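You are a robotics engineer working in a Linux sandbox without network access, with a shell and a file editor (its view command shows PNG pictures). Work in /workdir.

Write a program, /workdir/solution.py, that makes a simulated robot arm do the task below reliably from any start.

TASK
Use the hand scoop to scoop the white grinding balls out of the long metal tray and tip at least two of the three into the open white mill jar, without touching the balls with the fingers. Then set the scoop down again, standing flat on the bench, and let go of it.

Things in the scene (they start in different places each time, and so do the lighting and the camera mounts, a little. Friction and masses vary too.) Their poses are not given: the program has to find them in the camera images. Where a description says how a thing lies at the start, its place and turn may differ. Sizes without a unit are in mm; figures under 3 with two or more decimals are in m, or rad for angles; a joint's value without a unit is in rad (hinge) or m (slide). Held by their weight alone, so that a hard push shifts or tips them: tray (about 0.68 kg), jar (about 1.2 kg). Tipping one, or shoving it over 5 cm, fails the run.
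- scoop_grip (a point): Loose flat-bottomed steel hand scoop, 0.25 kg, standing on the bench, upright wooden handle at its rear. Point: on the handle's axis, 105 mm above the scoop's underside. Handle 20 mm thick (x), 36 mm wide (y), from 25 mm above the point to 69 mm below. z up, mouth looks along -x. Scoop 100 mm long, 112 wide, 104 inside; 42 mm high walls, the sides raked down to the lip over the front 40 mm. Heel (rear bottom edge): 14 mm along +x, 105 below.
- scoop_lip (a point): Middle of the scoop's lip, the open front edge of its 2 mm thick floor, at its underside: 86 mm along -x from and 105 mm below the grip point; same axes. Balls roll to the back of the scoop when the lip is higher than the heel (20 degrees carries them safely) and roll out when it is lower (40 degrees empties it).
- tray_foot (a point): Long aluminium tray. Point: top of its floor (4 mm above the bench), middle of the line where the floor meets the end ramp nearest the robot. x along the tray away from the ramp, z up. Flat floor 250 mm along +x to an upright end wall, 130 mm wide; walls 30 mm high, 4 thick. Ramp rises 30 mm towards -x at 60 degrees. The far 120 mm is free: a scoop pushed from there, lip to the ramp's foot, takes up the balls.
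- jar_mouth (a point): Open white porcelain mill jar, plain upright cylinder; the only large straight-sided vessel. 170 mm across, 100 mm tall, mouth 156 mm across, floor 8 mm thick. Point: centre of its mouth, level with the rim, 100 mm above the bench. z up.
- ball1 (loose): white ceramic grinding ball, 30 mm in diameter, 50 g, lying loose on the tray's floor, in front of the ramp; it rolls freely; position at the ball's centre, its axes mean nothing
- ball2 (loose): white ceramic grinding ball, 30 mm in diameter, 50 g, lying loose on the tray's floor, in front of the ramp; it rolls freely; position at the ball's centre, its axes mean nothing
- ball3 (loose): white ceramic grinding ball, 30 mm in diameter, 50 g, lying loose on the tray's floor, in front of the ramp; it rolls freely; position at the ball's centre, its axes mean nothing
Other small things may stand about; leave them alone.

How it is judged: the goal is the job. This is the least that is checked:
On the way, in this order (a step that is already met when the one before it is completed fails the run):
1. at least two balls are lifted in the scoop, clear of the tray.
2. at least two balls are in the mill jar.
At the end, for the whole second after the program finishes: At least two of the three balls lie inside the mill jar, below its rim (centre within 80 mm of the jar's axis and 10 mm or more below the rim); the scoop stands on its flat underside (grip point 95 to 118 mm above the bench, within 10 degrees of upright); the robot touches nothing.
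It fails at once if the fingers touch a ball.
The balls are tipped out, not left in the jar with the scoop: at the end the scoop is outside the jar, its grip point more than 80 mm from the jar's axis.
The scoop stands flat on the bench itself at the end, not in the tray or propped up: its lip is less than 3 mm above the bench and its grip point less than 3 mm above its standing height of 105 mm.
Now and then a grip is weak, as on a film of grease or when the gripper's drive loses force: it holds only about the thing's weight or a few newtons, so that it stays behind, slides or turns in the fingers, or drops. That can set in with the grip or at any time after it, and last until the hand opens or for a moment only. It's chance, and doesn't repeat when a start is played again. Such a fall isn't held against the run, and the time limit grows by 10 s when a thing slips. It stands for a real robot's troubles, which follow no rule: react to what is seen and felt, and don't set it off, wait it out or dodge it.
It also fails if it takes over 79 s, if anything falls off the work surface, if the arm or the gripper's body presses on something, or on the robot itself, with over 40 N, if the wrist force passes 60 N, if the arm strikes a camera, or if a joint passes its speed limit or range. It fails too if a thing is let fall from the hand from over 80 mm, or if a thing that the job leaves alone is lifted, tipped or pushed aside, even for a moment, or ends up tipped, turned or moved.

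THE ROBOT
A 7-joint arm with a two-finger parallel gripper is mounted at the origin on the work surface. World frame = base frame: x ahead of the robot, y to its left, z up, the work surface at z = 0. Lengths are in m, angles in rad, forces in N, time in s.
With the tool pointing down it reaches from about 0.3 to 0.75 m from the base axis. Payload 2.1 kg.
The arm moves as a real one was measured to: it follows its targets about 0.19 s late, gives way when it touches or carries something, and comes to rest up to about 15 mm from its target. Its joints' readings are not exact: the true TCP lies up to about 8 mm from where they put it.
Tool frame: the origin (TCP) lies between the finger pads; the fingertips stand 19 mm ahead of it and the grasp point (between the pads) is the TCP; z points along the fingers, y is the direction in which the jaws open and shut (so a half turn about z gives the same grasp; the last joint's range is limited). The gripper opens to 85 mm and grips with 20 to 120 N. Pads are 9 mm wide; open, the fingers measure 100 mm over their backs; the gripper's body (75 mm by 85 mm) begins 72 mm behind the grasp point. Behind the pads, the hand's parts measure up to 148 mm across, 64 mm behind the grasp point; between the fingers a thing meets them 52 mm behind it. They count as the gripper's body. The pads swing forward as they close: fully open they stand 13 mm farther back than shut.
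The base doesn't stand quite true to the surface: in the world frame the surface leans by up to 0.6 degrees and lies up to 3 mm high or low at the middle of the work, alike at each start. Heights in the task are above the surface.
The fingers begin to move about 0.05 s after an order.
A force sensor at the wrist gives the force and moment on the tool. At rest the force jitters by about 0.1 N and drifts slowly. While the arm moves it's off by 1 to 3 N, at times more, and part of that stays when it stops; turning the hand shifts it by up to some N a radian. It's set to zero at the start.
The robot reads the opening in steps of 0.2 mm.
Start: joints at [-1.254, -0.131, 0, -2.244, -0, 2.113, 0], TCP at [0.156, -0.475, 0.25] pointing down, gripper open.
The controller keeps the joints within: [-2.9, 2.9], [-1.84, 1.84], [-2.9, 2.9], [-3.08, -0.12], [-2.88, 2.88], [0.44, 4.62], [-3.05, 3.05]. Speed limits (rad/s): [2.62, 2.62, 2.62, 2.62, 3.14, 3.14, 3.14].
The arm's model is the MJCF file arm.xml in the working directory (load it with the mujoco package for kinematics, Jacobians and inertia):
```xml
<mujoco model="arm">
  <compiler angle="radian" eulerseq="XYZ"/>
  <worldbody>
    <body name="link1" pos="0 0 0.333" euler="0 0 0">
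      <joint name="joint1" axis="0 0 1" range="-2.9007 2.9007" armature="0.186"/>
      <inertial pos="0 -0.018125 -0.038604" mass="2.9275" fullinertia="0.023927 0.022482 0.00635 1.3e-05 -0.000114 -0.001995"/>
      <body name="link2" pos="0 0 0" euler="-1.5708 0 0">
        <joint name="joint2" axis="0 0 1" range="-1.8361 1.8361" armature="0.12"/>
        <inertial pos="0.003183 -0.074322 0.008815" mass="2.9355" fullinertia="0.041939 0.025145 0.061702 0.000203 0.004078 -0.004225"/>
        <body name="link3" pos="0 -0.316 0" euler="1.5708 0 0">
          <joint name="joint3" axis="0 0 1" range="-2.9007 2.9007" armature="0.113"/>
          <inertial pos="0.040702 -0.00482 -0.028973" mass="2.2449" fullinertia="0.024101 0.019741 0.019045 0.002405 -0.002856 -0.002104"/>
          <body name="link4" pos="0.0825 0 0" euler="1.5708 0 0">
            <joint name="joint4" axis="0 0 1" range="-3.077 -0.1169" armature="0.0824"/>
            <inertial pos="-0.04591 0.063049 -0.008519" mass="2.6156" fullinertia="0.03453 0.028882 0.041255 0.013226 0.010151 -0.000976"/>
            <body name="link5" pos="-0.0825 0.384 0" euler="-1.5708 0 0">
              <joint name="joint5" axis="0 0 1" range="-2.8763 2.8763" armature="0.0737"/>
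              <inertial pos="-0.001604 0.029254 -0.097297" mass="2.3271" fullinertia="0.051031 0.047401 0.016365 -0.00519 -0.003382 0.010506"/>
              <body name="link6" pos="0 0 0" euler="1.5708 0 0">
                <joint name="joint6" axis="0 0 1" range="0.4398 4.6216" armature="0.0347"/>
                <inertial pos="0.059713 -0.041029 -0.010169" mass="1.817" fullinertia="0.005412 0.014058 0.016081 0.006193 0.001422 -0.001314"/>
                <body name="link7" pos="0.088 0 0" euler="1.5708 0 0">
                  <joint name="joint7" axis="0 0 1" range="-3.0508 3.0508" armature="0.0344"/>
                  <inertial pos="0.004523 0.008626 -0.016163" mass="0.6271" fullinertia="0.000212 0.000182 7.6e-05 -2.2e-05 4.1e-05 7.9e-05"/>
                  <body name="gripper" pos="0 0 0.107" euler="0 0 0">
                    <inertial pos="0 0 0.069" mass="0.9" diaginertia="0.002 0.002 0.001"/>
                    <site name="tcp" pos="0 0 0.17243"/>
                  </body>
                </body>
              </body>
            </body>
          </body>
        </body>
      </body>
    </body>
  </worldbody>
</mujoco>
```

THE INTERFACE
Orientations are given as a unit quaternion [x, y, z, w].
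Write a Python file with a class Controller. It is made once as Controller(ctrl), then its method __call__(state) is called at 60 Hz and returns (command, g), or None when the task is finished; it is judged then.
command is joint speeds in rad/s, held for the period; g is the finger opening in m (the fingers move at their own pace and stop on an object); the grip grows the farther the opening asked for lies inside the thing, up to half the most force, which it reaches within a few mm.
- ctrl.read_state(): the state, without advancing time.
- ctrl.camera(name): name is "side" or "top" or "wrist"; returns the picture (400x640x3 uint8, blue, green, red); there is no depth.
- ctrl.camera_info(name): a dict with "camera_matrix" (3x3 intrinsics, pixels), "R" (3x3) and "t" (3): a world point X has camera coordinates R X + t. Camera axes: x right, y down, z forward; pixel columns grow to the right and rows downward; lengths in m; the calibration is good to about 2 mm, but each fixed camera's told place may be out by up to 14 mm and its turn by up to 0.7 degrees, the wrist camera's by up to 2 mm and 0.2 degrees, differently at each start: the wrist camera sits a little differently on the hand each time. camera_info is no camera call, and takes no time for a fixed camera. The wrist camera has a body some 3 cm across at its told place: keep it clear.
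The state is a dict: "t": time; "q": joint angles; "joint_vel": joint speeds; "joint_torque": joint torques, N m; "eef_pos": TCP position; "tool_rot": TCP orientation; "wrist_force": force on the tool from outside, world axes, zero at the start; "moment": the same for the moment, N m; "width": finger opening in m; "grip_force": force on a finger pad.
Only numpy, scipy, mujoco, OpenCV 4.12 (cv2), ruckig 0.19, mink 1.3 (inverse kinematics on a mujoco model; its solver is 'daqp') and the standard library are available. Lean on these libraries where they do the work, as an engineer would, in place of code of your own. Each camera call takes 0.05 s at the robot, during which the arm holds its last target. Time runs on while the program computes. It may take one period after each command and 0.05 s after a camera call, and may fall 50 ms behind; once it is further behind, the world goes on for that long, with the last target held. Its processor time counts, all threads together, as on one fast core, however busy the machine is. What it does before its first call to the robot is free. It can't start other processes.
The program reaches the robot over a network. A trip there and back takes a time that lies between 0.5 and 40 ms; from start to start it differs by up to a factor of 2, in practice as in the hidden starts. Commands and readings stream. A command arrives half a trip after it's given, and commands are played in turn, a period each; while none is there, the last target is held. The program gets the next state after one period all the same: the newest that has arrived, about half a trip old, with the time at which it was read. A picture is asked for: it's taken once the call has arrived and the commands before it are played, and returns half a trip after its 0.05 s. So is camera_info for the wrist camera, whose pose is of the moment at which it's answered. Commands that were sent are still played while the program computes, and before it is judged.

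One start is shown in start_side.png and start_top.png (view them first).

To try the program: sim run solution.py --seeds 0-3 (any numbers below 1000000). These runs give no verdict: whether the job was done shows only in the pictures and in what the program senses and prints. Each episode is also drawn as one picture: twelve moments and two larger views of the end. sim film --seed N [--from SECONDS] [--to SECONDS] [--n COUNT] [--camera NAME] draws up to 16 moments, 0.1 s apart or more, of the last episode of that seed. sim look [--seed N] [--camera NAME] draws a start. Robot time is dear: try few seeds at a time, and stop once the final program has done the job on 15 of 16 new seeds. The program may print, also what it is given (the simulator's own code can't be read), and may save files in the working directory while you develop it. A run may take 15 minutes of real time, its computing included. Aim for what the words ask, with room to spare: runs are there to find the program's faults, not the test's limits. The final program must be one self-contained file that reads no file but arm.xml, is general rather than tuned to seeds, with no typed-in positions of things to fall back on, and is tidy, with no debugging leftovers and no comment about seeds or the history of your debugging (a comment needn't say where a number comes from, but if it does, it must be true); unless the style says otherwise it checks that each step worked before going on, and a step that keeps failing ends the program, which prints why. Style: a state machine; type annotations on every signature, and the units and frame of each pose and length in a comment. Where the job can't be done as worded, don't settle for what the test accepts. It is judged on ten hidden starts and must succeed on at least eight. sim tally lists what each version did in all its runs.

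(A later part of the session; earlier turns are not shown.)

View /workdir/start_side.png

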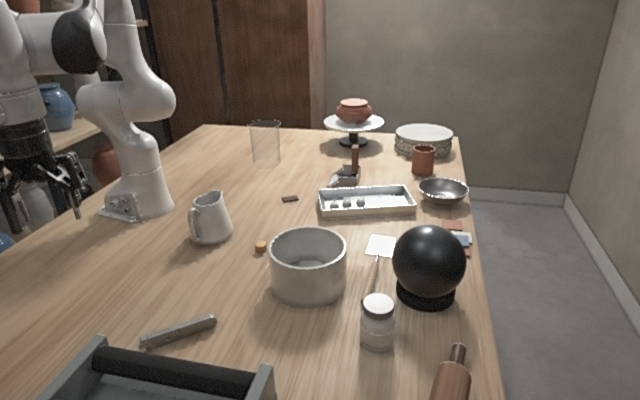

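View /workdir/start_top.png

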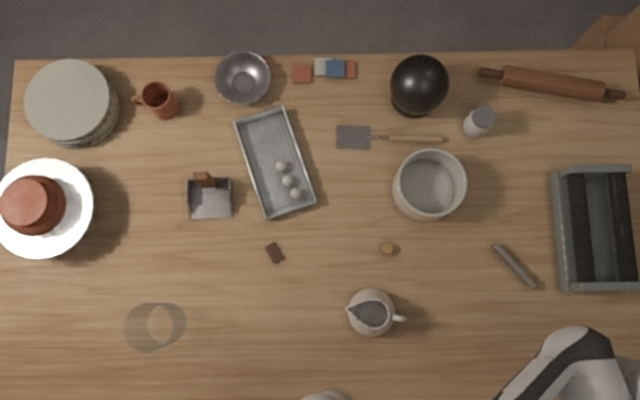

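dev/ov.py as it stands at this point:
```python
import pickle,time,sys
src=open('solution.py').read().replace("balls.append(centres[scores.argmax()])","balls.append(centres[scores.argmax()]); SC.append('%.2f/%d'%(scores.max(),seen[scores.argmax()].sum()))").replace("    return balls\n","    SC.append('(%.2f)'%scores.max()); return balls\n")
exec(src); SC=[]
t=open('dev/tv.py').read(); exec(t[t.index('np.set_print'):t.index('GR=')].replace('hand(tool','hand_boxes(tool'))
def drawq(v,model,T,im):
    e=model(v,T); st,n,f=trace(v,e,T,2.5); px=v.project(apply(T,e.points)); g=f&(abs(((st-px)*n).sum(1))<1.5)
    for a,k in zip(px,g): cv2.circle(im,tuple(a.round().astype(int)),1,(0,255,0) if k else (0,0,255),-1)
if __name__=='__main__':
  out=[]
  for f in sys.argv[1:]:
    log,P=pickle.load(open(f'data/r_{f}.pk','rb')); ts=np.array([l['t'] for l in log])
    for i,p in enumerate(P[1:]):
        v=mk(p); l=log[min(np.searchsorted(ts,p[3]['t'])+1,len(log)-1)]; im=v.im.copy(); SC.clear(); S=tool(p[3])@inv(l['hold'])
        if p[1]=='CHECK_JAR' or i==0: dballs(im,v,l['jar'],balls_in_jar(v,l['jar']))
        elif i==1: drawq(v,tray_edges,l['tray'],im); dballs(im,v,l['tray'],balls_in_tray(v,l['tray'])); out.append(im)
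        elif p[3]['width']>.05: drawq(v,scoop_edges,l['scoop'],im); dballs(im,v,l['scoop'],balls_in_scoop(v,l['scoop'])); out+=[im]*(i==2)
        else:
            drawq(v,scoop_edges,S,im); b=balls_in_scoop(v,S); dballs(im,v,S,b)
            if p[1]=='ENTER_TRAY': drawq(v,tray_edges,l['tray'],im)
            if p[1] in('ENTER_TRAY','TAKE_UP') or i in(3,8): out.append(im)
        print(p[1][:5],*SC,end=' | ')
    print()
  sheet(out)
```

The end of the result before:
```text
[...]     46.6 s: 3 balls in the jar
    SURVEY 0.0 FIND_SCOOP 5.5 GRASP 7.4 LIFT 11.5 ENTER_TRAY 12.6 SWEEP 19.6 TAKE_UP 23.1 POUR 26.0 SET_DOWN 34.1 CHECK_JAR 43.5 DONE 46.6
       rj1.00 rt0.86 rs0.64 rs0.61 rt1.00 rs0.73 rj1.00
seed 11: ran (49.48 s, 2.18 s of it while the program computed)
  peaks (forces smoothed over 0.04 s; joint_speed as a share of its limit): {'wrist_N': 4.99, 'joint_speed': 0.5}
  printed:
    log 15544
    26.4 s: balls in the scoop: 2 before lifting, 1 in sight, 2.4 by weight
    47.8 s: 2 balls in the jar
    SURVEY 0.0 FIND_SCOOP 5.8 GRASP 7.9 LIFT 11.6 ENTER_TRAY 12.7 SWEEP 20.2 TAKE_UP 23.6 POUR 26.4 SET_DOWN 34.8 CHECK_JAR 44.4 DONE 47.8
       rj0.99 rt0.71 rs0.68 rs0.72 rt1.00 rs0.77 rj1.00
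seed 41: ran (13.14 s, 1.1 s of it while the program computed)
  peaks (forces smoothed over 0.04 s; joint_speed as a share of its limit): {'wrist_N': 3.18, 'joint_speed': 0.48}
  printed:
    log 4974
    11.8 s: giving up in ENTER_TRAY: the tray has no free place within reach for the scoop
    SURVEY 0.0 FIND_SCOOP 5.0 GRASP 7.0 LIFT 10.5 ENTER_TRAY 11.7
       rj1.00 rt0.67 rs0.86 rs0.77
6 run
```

```bash
cd /workdir; cat > dev/sw.py <<'E'
exec(open('dev/ov.py').read().split("if __name__")[0])
out=[]
for f in sys.argv[1:]:
    log,P=pickle.load(open(f'data/r_{f}.pk','rb')); ts=np.array([l['t'] for l in log])
    p=[p for p in P if p[1]=='SWEEP'][0]; v=mk(p); l=log[np.searchsorted(ts,p[3]['t'])]; S=tool(p[3])@inv(l['hold']); SC.clear()
    b=balls_in_scoop(v,S); im=v.im.copy(); dballs(im,v,S,b); cv2.putText(im,f,(5,20),0,.7,(0,255,0),2)
    sw=[x for x in log if x['ph']=='SWEEP' and x['t']<=p[3]['t']]; R=[inv(x['tray'])@tool(x)@inv(x['hold'])@LIP for x in sw]
    print(f,SC,np.array(b)[:,:2].ravel()*1e3,'lip',R[-1][:3,3]*1e3,'y range',np.array([min(r[1,3] for r in R),max(r[1,3] for r in R)])*1e3,'rpy',Rotation.from_matrix(R[-1][:3,:3]).as_euler('xyz',True),'F',sw[-1]['wrist_force']-sw[0]['wrist_force']); out.append(im)
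sheet(out)
E
python3 dev/sw.py 2390 15544 22073 9006 1530 34387 15388 2866 22825; python3 -c "
exec(open('dev/ov.py').read().split('if __name__')[0])
log,P=pickle.load(open('data/r_4974.pk','rb')); l=log[-1]; print(l['tray'][:3,3]*1e3,yaw_of(l['tray']),l['jar'][:3,3]*1e3,np.array(balls_in_tray(mk(P[2]),l['tray']))*1e3)
import glob
for f in glob.glob('data/r_*'):
    l=pickle.load(open(f,'rb'))[0][-1]; print(norm(apply(l['tray'],(.216,0,0))[:2]).round(3),norm(l['jar'][:2,3]).round(3),end=' | ')
"
```

View /workdir/m.png

```text
2390 ['0.85/32', '(0.46)'] [-66.5  -3. ] lip [-1.3 -0.3 -5.3] y range [-0.3  0.6] rpy [-0.   0.  -0.1] F [1.2 0.1 1.4]
15544 ['0.85/32', '0.74/20', '(0.37)'] [-71.  -37.5 -71.   16.5] lip [-1.  -0.6  3.8] y range [-1.   0.8] rpy [-0.  -0.  -0.1] F [ 1.9  0.4 -4.3]
22073 ['0.85/32', '0.84/32', '(0.38)'] [-69.5 -33.  -69.5   7.5] lip [-1.7 -0.3 -3.4] y range [-0.8  0.8] rpy [-0.  0. -0.] F [0.9 0.5 0.3]
9006 ['0.78/32', '0.75/32', '(0.41)'] [-63.5 -27.  -65.    3. ] lip [-1.7  0.1  0.2] y range [-1.5  0.9] rpy [-0.1  0.  -0.2] F [1.  0.2 1.5]
1530 ['0.86/32', '0.81/32', '0.70/11', '(0.41)'] [-74.   -1.5 -74.  -39.  -71.   31.5] lip [-1.4  0.2  0. ] y range [-2.5  0.9] rpy [-0.   0.  -0.1] F [ 0.7 -0.1  2.2]
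34387 ['0.81/32', '0.75/32', '(0.35)'] [-63.5 -34.5 -65.   -1.5] lip [-1.2  0.3  0.1] y range [-1.6  1. ] rpy [-0.  -0.  -0.2] F [1.8 0.9 1.4]
15388 ['0.85/32', '0.79/32', '(0.40)'] [-68.   25.5 -68.   -7.5] lip [-1.4  0.2 -1.4] y range [-0.6  0.2] rpy [0.  0.  0.1] F [0.8 0.2 1.6]
2866 ['0.87/32', '0.84/32', '(0.41)'] [-72.5  34.5 -69.5  -6. ] lip [-1.7 -0.3 -1.6] y range [-0.5  1.2] rpy [0.  0.1 0. ] F [ 0.8 -0.4  1.7]
22825 ['0.76/32', '0.76/25', '(0.41)'] [-57.5  21.  -74.   -9. ] lip [-1.7 -0.1 -0.7] y range [-0.3  1. ] rpy [0.  0.1 0.1] F [ 1.1 -0.   0.8]
[586.9  85.5   8.3] 0.3374950127542779 [ 623.7 -372.3    6.4] [[ 62.  -9.  15.]
 [ 22.  -9.  15.]
 [108.  19.  15.]]
0.705 0.716 | 0.719 0.643 | 0.726 0.562 | 0.678 0.728 | 0.697 0.619 | 0.665 0.679 | 0.706 0.527 | 0.659 0.687 | 0.669 0.604 | 0.658 0.524 | 0.682 0.589 | 0.679 0.597 | 0.806 0.726 |
```

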